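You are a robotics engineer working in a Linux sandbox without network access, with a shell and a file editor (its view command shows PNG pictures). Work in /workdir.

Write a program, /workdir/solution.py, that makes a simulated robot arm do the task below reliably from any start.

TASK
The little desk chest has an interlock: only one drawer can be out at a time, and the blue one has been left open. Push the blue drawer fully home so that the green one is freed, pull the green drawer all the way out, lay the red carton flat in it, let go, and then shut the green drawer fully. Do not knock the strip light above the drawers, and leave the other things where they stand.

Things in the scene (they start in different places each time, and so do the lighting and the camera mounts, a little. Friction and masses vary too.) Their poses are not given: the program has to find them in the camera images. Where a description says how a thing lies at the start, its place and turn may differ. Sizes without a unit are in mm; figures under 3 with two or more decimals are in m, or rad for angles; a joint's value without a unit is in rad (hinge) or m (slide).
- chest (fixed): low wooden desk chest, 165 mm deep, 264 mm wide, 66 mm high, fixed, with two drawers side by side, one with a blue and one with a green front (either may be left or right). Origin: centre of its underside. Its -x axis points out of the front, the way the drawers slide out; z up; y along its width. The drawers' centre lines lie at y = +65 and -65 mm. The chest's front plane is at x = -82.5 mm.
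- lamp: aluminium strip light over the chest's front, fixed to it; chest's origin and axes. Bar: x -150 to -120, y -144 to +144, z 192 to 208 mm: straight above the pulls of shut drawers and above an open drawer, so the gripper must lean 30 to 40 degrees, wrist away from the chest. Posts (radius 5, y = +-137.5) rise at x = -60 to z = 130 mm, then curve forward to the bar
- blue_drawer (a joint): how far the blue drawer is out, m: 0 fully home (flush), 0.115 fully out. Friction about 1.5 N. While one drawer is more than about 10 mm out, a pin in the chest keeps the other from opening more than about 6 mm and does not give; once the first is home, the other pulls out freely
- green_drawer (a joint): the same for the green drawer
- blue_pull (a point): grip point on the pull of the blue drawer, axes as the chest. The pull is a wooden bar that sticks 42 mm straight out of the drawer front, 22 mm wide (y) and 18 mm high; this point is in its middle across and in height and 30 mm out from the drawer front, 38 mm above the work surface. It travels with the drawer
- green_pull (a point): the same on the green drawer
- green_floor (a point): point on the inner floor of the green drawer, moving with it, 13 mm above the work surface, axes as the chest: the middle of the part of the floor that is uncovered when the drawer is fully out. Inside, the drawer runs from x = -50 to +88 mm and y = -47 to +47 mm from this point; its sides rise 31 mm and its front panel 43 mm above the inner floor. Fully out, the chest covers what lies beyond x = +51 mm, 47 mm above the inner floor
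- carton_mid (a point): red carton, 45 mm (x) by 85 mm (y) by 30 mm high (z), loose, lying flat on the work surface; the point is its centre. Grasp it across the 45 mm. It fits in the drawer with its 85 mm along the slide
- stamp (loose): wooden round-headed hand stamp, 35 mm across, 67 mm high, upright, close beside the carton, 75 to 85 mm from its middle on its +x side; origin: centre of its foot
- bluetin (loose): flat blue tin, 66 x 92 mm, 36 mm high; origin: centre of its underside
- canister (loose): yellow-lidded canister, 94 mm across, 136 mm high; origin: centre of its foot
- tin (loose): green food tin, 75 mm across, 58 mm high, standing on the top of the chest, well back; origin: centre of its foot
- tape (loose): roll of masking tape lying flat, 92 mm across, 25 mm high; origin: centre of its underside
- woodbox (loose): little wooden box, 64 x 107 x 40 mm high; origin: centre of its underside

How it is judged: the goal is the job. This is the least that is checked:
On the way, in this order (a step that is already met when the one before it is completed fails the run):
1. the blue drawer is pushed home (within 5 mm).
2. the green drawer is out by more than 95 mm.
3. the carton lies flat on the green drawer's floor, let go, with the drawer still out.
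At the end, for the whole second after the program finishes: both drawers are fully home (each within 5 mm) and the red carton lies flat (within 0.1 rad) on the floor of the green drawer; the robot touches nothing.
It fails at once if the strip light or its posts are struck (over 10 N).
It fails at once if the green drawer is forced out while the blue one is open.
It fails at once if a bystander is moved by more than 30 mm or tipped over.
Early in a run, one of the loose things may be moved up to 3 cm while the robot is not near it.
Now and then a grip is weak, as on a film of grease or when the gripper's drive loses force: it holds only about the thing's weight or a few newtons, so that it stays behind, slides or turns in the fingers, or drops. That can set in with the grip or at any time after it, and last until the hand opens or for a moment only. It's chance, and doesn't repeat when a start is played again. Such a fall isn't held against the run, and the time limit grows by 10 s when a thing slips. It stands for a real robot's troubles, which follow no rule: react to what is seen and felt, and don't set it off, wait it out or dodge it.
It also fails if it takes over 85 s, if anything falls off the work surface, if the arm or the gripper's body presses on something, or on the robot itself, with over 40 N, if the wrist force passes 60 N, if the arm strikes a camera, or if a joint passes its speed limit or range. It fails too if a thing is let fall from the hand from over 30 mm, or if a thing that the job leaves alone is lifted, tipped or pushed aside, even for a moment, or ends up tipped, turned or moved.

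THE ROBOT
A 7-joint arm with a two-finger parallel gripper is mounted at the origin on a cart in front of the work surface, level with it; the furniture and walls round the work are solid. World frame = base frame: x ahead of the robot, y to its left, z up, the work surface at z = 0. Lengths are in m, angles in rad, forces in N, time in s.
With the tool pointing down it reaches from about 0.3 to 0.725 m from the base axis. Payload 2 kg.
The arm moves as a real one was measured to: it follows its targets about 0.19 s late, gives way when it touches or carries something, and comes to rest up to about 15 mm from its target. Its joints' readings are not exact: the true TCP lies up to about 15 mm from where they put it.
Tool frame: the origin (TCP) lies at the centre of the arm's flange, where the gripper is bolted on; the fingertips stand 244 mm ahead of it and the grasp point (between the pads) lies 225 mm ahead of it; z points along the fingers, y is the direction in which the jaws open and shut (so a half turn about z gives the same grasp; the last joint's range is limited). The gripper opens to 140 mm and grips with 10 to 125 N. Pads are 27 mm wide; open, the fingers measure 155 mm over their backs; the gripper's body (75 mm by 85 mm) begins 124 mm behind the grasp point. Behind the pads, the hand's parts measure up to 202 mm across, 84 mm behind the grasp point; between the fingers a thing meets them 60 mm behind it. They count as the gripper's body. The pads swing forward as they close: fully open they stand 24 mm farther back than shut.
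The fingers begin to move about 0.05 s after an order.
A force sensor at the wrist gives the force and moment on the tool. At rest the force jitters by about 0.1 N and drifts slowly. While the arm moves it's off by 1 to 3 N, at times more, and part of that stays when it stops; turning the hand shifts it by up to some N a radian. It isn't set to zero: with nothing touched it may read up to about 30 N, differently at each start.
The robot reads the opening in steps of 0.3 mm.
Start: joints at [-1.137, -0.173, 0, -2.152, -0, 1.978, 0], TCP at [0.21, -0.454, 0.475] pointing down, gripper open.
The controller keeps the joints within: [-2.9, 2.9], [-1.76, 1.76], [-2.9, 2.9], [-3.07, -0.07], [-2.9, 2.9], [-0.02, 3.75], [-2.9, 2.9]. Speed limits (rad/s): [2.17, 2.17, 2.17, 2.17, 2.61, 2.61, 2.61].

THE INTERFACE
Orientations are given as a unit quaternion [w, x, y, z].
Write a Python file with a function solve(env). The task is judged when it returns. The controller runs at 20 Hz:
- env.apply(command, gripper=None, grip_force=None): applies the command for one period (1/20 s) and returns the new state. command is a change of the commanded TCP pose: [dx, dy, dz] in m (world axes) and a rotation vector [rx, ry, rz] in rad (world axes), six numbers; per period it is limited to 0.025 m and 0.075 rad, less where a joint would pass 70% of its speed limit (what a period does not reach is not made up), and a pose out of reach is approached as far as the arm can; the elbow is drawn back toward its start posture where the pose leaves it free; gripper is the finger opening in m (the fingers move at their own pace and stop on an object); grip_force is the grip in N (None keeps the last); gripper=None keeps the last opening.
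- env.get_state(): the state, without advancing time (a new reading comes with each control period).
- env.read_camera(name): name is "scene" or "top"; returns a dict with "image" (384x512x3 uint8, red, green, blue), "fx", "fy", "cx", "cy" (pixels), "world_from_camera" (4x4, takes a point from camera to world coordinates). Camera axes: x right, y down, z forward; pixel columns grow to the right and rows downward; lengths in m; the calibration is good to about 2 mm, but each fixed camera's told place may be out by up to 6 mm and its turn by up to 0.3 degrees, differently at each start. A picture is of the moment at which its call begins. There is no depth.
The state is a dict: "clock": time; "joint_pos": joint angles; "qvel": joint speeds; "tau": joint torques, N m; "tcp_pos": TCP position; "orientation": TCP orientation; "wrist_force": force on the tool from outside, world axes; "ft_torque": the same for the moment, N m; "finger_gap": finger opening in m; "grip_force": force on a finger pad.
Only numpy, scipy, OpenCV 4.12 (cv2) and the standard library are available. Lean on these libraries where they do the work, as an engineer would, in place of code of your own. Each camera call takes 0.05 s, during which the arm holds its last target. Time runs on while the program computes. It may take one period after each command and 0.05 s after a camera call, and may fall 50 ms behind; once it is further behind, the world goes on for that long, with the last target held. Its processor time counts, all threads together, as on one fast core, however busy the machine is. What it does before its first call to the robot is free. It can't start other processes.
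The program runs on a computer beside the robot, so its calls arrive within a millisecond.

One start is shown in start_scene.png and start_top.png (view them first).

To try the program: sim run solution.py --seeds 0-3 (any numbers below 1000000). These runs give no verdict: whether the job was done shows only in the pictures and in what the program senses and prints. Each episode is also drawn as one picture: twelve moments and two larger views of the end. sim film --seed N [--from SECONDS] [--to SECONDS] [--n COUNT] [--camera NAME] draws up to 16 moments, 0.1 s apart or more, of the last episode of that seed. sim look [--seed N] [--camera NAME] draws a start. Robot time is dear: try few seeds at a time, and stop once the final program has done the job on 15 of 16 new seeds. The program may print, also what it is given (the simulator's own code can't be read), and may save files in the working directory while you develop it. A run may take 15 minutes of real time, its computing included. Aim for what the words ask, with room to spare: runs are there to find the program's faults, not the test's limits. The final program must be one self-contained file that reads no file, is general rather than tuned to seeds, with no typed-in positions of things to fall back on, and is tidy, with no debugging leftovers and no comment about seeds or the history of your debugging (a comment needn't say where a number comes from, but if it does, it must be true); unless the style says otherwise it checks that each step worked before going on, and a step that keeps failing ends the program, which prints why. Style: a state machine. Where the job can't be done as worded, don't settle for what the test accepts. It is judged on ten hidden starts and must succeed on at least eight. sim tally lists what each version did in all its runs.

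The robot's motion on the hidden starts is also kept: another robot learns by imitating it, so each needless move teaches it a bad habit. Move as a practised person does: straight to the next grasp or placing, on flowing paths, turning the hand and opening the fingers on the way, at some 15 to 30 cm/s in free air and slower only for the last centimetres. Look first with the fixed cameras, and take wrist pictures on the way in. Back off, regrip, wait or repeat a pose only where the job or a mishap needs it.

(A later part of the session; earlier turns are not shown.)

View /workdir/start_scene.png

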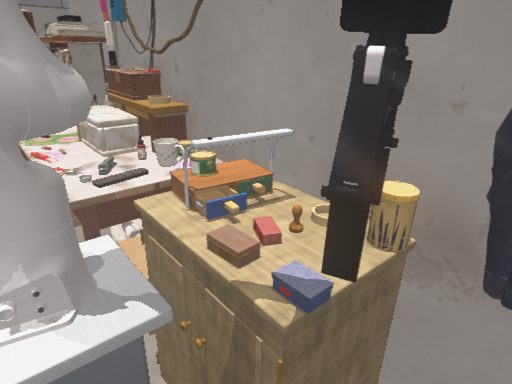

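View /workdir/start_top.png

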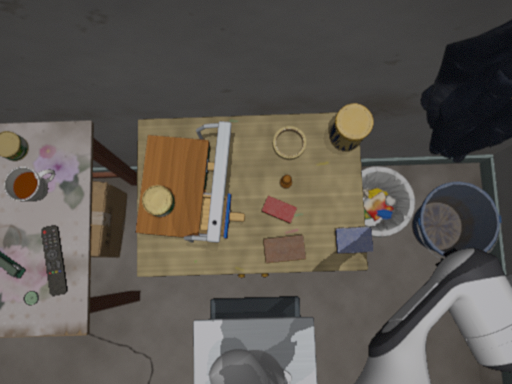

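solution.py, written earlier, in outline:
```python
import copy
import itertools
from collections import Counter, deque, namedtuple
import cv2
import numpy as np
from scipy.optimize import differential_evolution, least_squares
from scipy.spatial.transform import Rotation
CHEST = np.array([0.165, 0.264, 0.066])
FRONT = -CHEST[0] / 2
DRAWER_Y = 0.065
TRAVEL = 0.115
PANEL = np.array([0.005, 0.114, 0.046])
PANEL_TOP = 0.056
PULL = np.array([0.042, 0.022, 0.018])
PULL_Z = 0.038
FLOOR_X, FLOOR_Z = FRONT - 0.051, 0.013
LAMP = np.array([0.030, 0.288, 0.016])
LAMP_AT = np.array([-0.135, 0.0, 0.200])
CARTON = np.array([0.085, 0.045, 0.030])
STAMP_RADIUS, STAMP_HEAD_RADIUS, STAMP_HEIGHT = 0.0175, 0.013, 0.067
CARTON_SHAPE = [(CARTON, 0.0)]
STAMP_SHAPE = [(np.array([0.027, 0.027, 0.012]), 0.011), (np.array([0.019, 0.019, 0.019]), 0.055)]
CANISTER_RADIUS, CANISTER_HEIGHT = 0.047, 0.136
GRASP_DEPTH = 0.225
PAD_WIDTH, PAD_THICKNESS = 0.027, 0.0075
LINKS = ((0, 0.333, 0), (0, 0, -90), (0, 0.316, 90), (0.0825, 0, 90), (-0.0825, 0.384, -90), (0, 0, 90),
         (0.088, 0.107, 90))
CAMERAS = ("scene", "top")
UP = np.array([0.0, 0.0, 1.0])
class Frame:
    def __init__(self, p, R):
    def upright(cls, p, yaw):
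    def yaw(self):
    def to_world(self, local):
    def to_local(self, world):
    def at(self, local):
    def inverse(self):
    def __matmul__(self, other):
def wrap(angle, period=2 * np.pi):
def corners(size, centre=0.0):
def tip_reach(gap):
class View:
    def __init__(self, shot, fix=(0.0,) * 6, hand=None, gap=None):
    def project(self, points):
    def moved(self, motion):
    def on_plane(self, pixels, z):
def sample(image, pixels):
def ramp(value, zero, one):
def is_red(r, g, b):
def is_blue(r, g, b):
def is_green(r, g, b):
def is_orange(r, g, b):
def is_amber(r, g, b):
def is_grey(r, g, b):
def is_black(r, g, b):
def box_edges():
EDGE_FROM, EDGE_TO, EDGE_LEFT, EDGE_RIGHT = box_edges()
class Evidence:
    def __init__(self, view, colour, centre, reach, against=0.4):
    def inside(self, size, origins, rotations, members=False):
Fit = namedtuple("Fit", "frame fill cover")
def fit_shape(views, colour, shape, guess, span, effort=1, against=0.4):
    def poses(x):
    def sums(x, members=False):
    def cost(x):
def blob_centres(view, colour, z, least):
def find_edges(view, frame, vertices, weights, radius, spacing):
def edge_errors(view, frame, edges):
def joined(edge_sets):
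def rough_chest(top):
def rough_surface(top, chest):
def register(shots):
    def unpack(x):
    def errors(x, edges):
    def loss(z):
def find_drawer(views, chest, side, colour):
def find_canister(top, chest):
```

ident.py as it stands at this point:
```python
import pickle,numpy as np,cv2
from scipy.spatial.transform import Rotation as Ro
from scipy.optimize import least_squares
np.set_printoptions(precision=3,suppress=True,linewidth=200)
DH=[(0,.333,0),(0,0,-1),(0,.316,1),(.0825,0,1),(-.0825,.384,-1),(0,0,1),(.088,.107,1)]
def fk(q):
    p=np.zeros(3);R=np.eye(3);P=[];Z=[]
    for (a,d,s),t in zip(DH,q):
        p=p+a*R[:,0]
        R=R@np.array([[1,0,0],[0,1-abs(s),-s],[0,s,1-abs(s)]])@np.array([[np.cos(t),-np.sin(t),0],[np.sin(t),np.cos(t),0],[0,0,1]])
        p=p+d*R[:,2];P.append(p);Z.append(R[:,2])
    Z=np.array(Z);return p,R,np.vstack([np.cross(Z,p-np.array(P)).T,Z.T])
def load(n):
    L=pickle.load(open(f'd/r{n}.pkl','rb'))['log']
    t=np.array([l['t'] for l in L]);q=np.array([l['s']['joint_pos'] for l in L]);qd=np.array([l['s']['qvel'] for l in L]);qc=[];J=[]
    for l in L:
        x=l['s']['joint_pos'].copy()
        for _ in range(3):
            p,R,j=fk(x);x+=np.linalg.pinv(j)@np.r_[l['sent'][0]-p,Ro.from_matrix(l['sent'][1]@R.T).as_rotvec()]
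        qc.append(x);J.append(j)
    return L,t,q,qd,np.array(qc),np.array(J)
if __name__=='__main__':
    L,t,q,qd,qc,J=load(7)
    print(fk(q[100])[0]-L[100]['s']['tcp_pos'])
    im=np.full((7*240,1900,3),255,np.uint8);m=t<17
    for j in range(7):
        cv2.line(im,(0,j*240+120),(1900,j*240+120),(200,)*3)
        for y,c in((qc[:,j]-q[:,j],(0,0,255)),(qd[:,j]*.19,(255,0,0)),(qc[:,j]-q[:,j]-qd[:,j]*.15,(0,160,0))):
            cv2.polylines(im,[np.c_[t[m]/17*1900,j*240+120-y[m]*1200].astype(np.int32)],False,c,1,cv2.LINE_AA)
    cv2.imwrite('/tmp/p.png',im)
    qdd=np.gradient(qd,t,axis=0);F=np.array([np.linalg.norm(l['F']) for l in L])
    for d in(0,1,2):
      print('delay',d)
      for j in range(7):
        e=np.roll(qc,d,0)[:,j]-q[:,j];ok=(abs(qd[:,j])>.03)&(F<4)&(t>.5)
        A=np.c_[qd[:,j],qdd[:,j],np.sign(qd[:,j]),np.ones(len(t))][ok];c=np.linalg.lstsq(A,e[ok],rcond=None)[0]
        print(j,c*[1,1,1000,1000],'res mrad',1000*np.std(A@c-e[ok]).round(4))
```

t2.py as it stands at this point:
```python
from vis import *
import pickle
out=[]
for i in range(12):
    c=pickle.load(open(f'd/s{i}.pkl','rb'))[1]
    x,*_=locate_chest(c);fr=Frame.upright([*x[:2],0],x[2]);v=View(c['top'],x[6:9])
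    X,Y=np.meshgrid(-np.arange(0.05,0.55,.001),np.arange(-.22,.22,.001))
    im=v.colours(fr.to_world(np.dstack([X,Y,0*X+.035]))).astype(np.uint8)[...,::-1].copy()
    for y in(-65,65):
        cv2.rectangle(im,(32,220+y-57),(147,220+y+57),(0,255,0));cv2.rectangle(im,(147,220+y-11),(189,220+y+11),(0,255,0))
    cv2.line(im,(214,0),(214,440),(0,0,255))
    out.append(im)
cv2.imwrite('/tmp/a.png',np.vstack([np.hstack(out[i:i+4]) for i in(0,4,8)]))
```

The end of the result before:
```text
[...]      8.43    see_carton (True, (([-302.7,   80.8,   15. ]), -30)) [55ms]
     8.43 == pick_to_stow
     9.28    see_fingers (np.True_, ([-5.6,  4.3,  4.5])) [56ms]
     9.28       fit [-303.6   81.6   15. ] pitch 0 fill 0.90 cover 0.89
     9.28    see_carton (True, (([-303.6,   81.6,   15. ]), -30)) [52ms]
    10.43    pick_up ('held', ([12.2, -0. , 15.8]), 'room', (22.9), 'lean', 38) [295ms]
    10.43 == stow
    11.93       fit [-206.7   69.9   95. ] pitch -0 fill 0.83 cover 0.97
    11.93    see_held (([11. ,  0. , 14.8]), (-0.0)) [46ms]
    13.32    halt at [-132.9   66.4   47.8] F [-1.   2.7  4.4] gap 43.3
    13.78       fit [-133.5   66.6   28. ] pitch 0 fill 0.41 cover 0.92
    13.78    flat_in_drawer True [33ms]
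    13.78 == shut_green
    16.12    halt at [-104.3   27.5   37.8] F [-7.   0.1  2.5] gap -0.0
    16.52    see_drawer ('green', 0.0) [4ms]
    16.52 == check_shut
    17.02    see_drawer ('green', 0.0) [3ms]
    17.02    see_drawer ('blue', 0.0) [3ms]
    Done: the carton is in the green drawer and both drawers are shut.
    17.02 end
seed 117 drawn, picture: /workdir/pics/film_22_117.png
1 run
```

```bash
cd /workdir; sim tally; cat > snaps.py <<'E'
import pickle,sys,numpy as np,cv2
from solution import *
def views(n):
    d=pickle.load(open(f'd/r{n}.pkl','rb'));out=[]
    for s in d['snaps']:
        v=View.__new__(View);v.rgb,v.R,v.eye,v.focal,v.centre,v.gap=s['rgb'],s['R'],s['eye'],s['focal'],s['centre'],s['gap'];v.hand=Frame(s['hp'],s['hR']);v.s=s;out.append(v)
    return d,[out[i:i+2] for i in range(0,len(out),2)]
if __name__=='__main__':
    tiles=[]
    for a in sys.argv[1:]:
        n,k=a.split(':');d,P=views(n)
        for v in P[int(k)]:
            S=4;c=v.project(v.hand.p).astype(int);im=cv2.getRectSubPix(v.rgb[...,::-1].copy(),(120,120),tuple(map(float,c)))
            im=cv2.resize(im,None,fx=S,fy=S,interpolation=cv2.INTER_CUBIC);cv2.putText(im,'%s t=%.1f'%(a,v.s['t']),(5,20),0,.6,(0,255,0));tiles.append(im)
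    while len(tiles)%4: tiles.append(0*tiles[0])
    cv2.imwrite('/tmp/a.png',np.vstack([np.hstack(tiles[i:i+4]) for i in range(0,len(tiles),4)]))
E
python3 snaps.py 118:0 117:0 158:2 158:3 118:4 118:6
```

View /tmp/a.png

View /workdir/pics/film_21_158.png

```text
version 1, grab.py: 2 runs, on seeds 0-1; peak wrist force 0 N, highest fall 0 mm, largest shift of a thing to be left alone 0 mm
version 2, grab.py: 12 runs, on seeds 0-11; peak wrist force 0 N, highest fall 0 mm, largest shift of a thing to be left alone 0 mm
version 3, e1.py: 1 runs, on seeds 7; peak wrist force 1 N, highest fall 0 mm, largest shift of a thing to be left alone 0 mm
version 4, dev.py: 1 runs, on seeds 1; peak wrist force 10 N, highest fall 0 mm, largest shift of a thing to be left alone 0 mm
version 5, dev.py: 1 runs, on seeds 7; peak wrist force 16 N, highest fall 0 mm, largest shift of a thing to be left alone 0 mm
version 6, dev.py: 1 runs, on seeds 7; peak wrist force 26 N, highest fall 1 mm, largest shift of a thing to be left alone 0 mm
version 7, dev.py: 1 runs, on seeds 7; peak wrist force 7 N, highest fall 0 mm, largest shift of a thing to be left alone 0 mm
version 8, dev.py: 3 runs, on seeds 117-118,158; peak wrist force 12 N, highest fall 0 mm, largest shift of a thing to be left alone 0 mm
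The program as it stands hasn't run.
```

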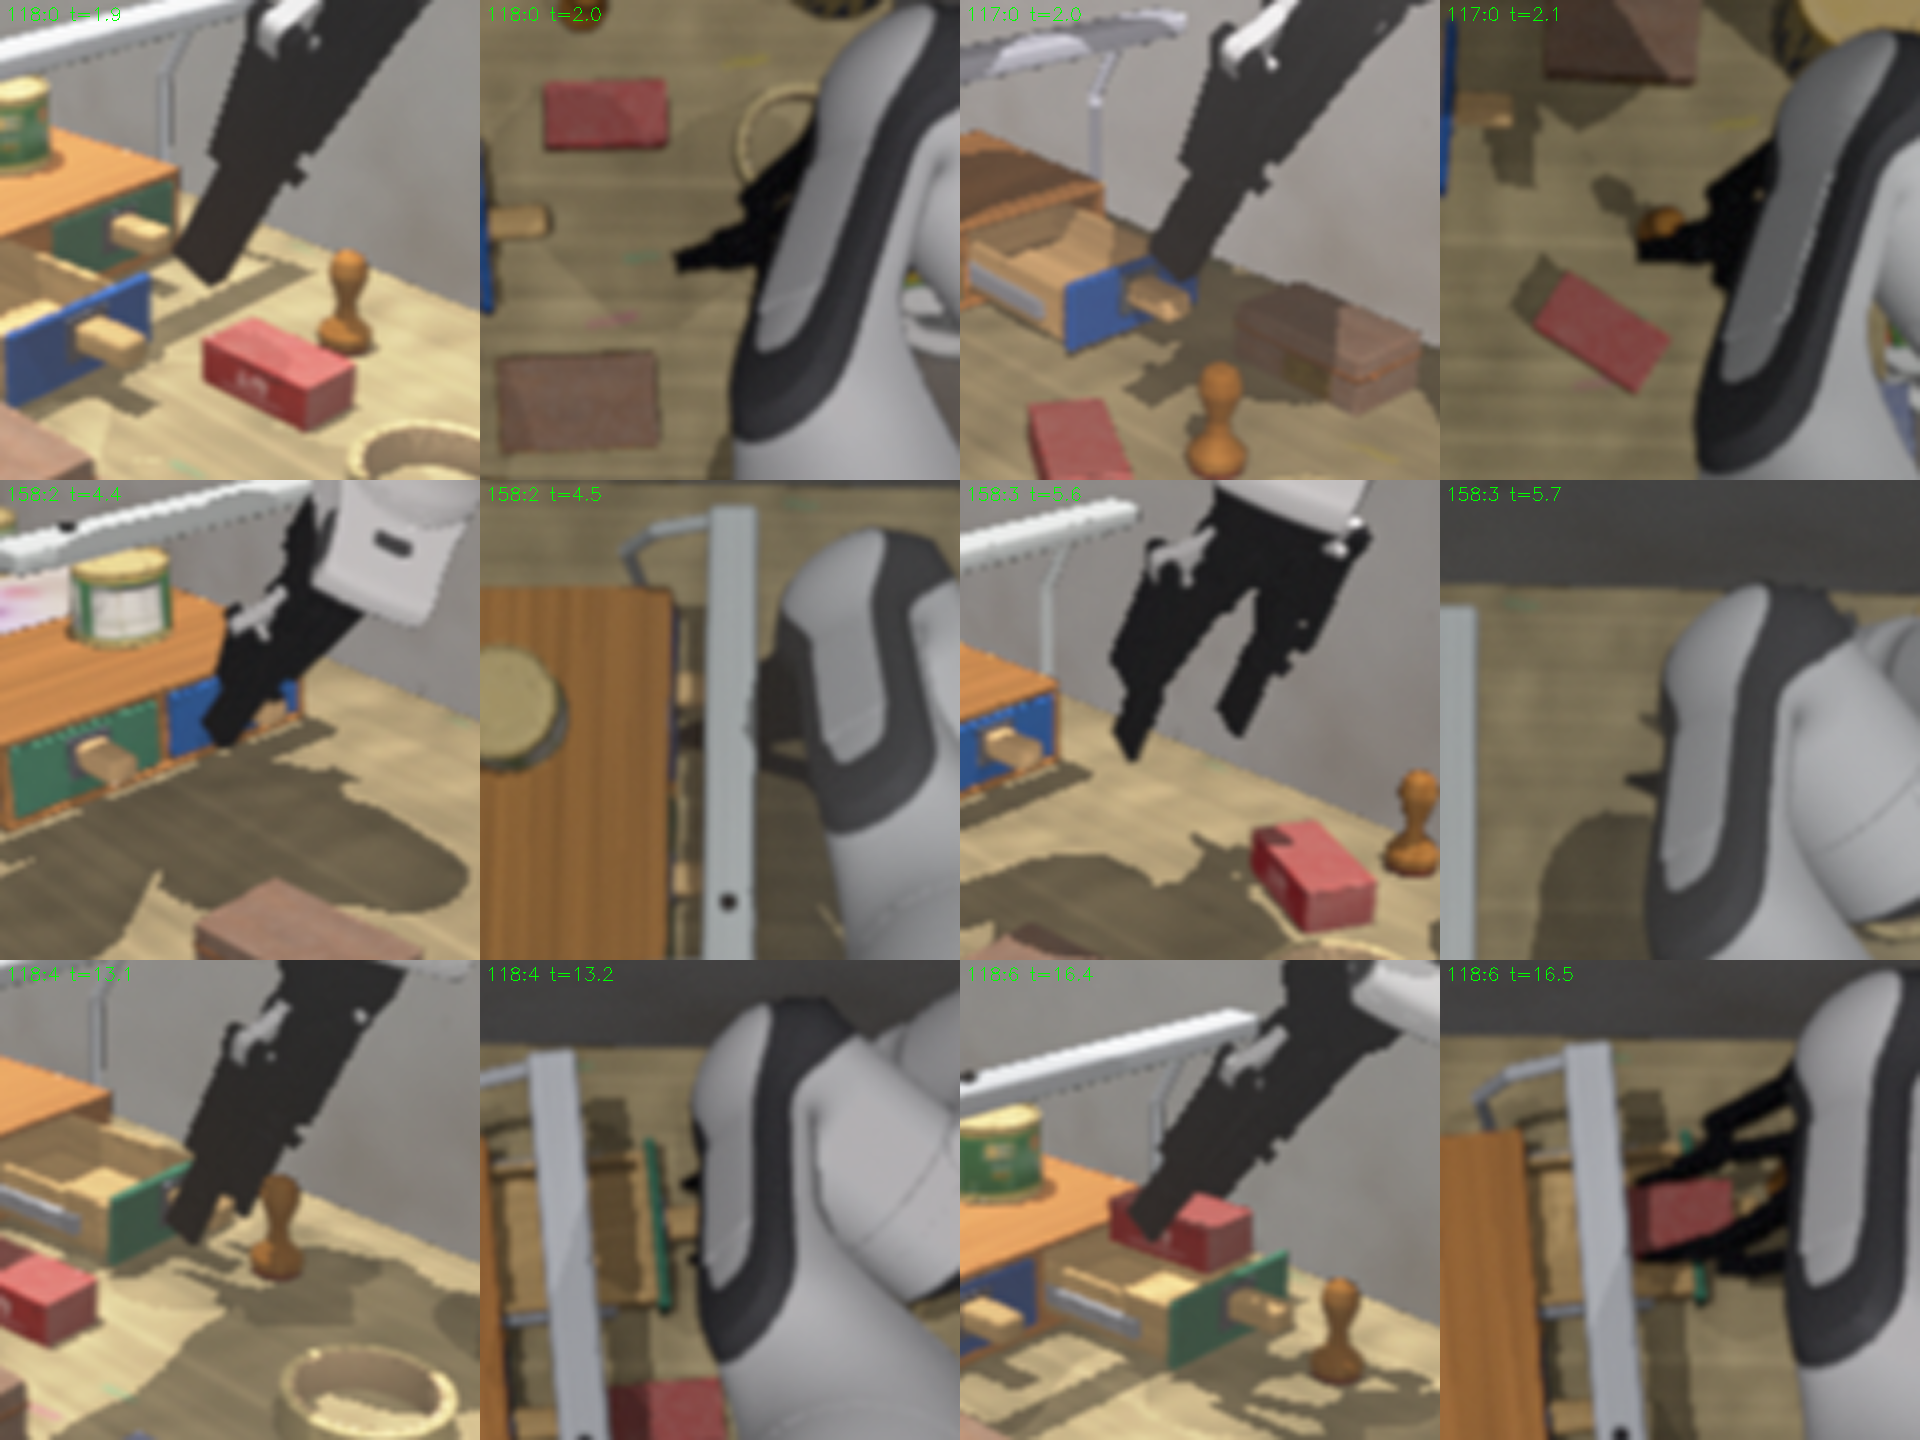

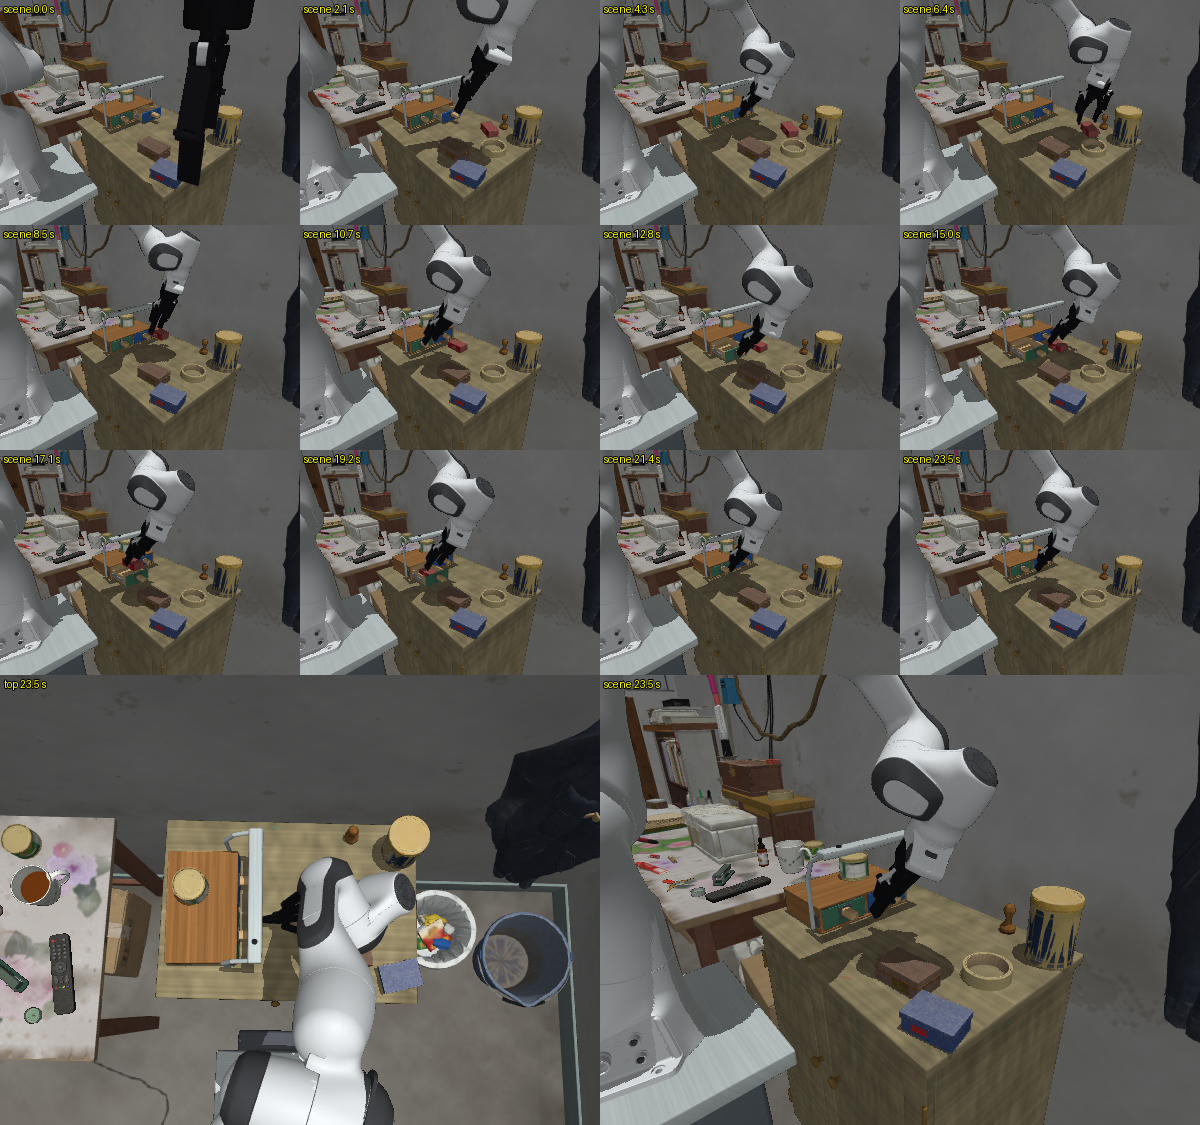

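```bash
cd /workdir; export OPENBLAS_NUM_THREADS=1; cat > t10.py <<'E'
from snaps import *
import solution as S
np.set_printoptions(precision=1,suppress=True,linewidth=200)
d,P=views(118)
ls=S.least_squares
def L(f,x,**k):
    r=ls(f,x,**k);print('  from',x*1000,'to',r.x*1000,[len(e[0]) for e in k['args'][0]],np.sum(abs(r.fun)<.8));return r
S.least_squares=L
print(find_fingers(P[0],np.zeros(3),.024));print(find_fingers(P[0],np.array([-.01,.008,.003]),.009))
d,P=views(158);ch=Frame(*d['chest'])
ca=Frame.upright(ch.to_world([-.338,-.106,.015]),ch.yaw-np.radians(29))
v=P[2][0]
for g in ca.to_world([[0,.08,0],[0,-.08,0]]):
    f=fit_shape([v],is_amber,STAMP_SHAPE,Frame(g*(1,1,0),np.eye(3)),[.05,.05,0,0,0,0]);print(ca.to_local(f.frame.p)*1000,f.fill)
im=cv2.imread('looks/t158.png')[...,::-1]
print(im[128:144:2,346:358:2].reshape(8,-1))
for n in (158,117,118,7):
  d,P=views(n);ch=Frame(*d['chest']);v=P[0][0];u=v.project(ch.to_world({158:[-.39,-.175,.055],117:[-.342,.01,.055],118:[-.265,-.085,.055],7:[-.276,-.034,.055]}[n])).astype(int);print(n,v.rgb[u[1]+np.array([0,6,16]),u[0]].tolist())
E
python3 t10.py
```

```text
None
  from [-10.   8.   3.] to [-8.8  8.4  1.9] [70, 51] 73
  from [-8.8  8.4  1.9] to [-8.5  8.7  1.9] [65, 39] 72
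[-0.  0.  0.]
[ 42.6  66.6 -15. ] 0.0006483364705030057
[ 18.6 -76.2 -15. ] 0.7077869542002042
[[167 145  98 167 146  96 167 145  95 166 145  90 167 147  97 168 149 104]
 [168 147  98 167 147  97 167 146  95 167 146  95 167 146  94 168 147 100]
 [166 147  98 167 147  98 167 147  98 167 146  98 168 147  96 168 147  98]
 [167 147  98 168 148 101 168 147  99 168 147  97 168 147  97 167 147  99]
 [167 147  99 167 147 101 167 146  98 168 147  98 167 147  98 167 147 102]
 [168 148  99 168 147 100 169 148 100 168 147  99 168 148  99 164 146 103]
 [168 147  97 169 147  95 167 147  98 167 147  98 169 149 103 165 146 105]
 [168 147  97 168 147  96 167 147  98 167 147 102 166 148 108 166 147 105]]
158 [[136, 130, 125], [136, 129, 125], [178, 159, 121]]
117 [[165, 111, 60], [126, 87, 52], [179, 122, 66]]
118 [[170, 120, 68], [108, 79, 50], [175, 120, 64]]
7 [[153, 106, 61], [99, 72, 47], [154, 104, 55]]
```

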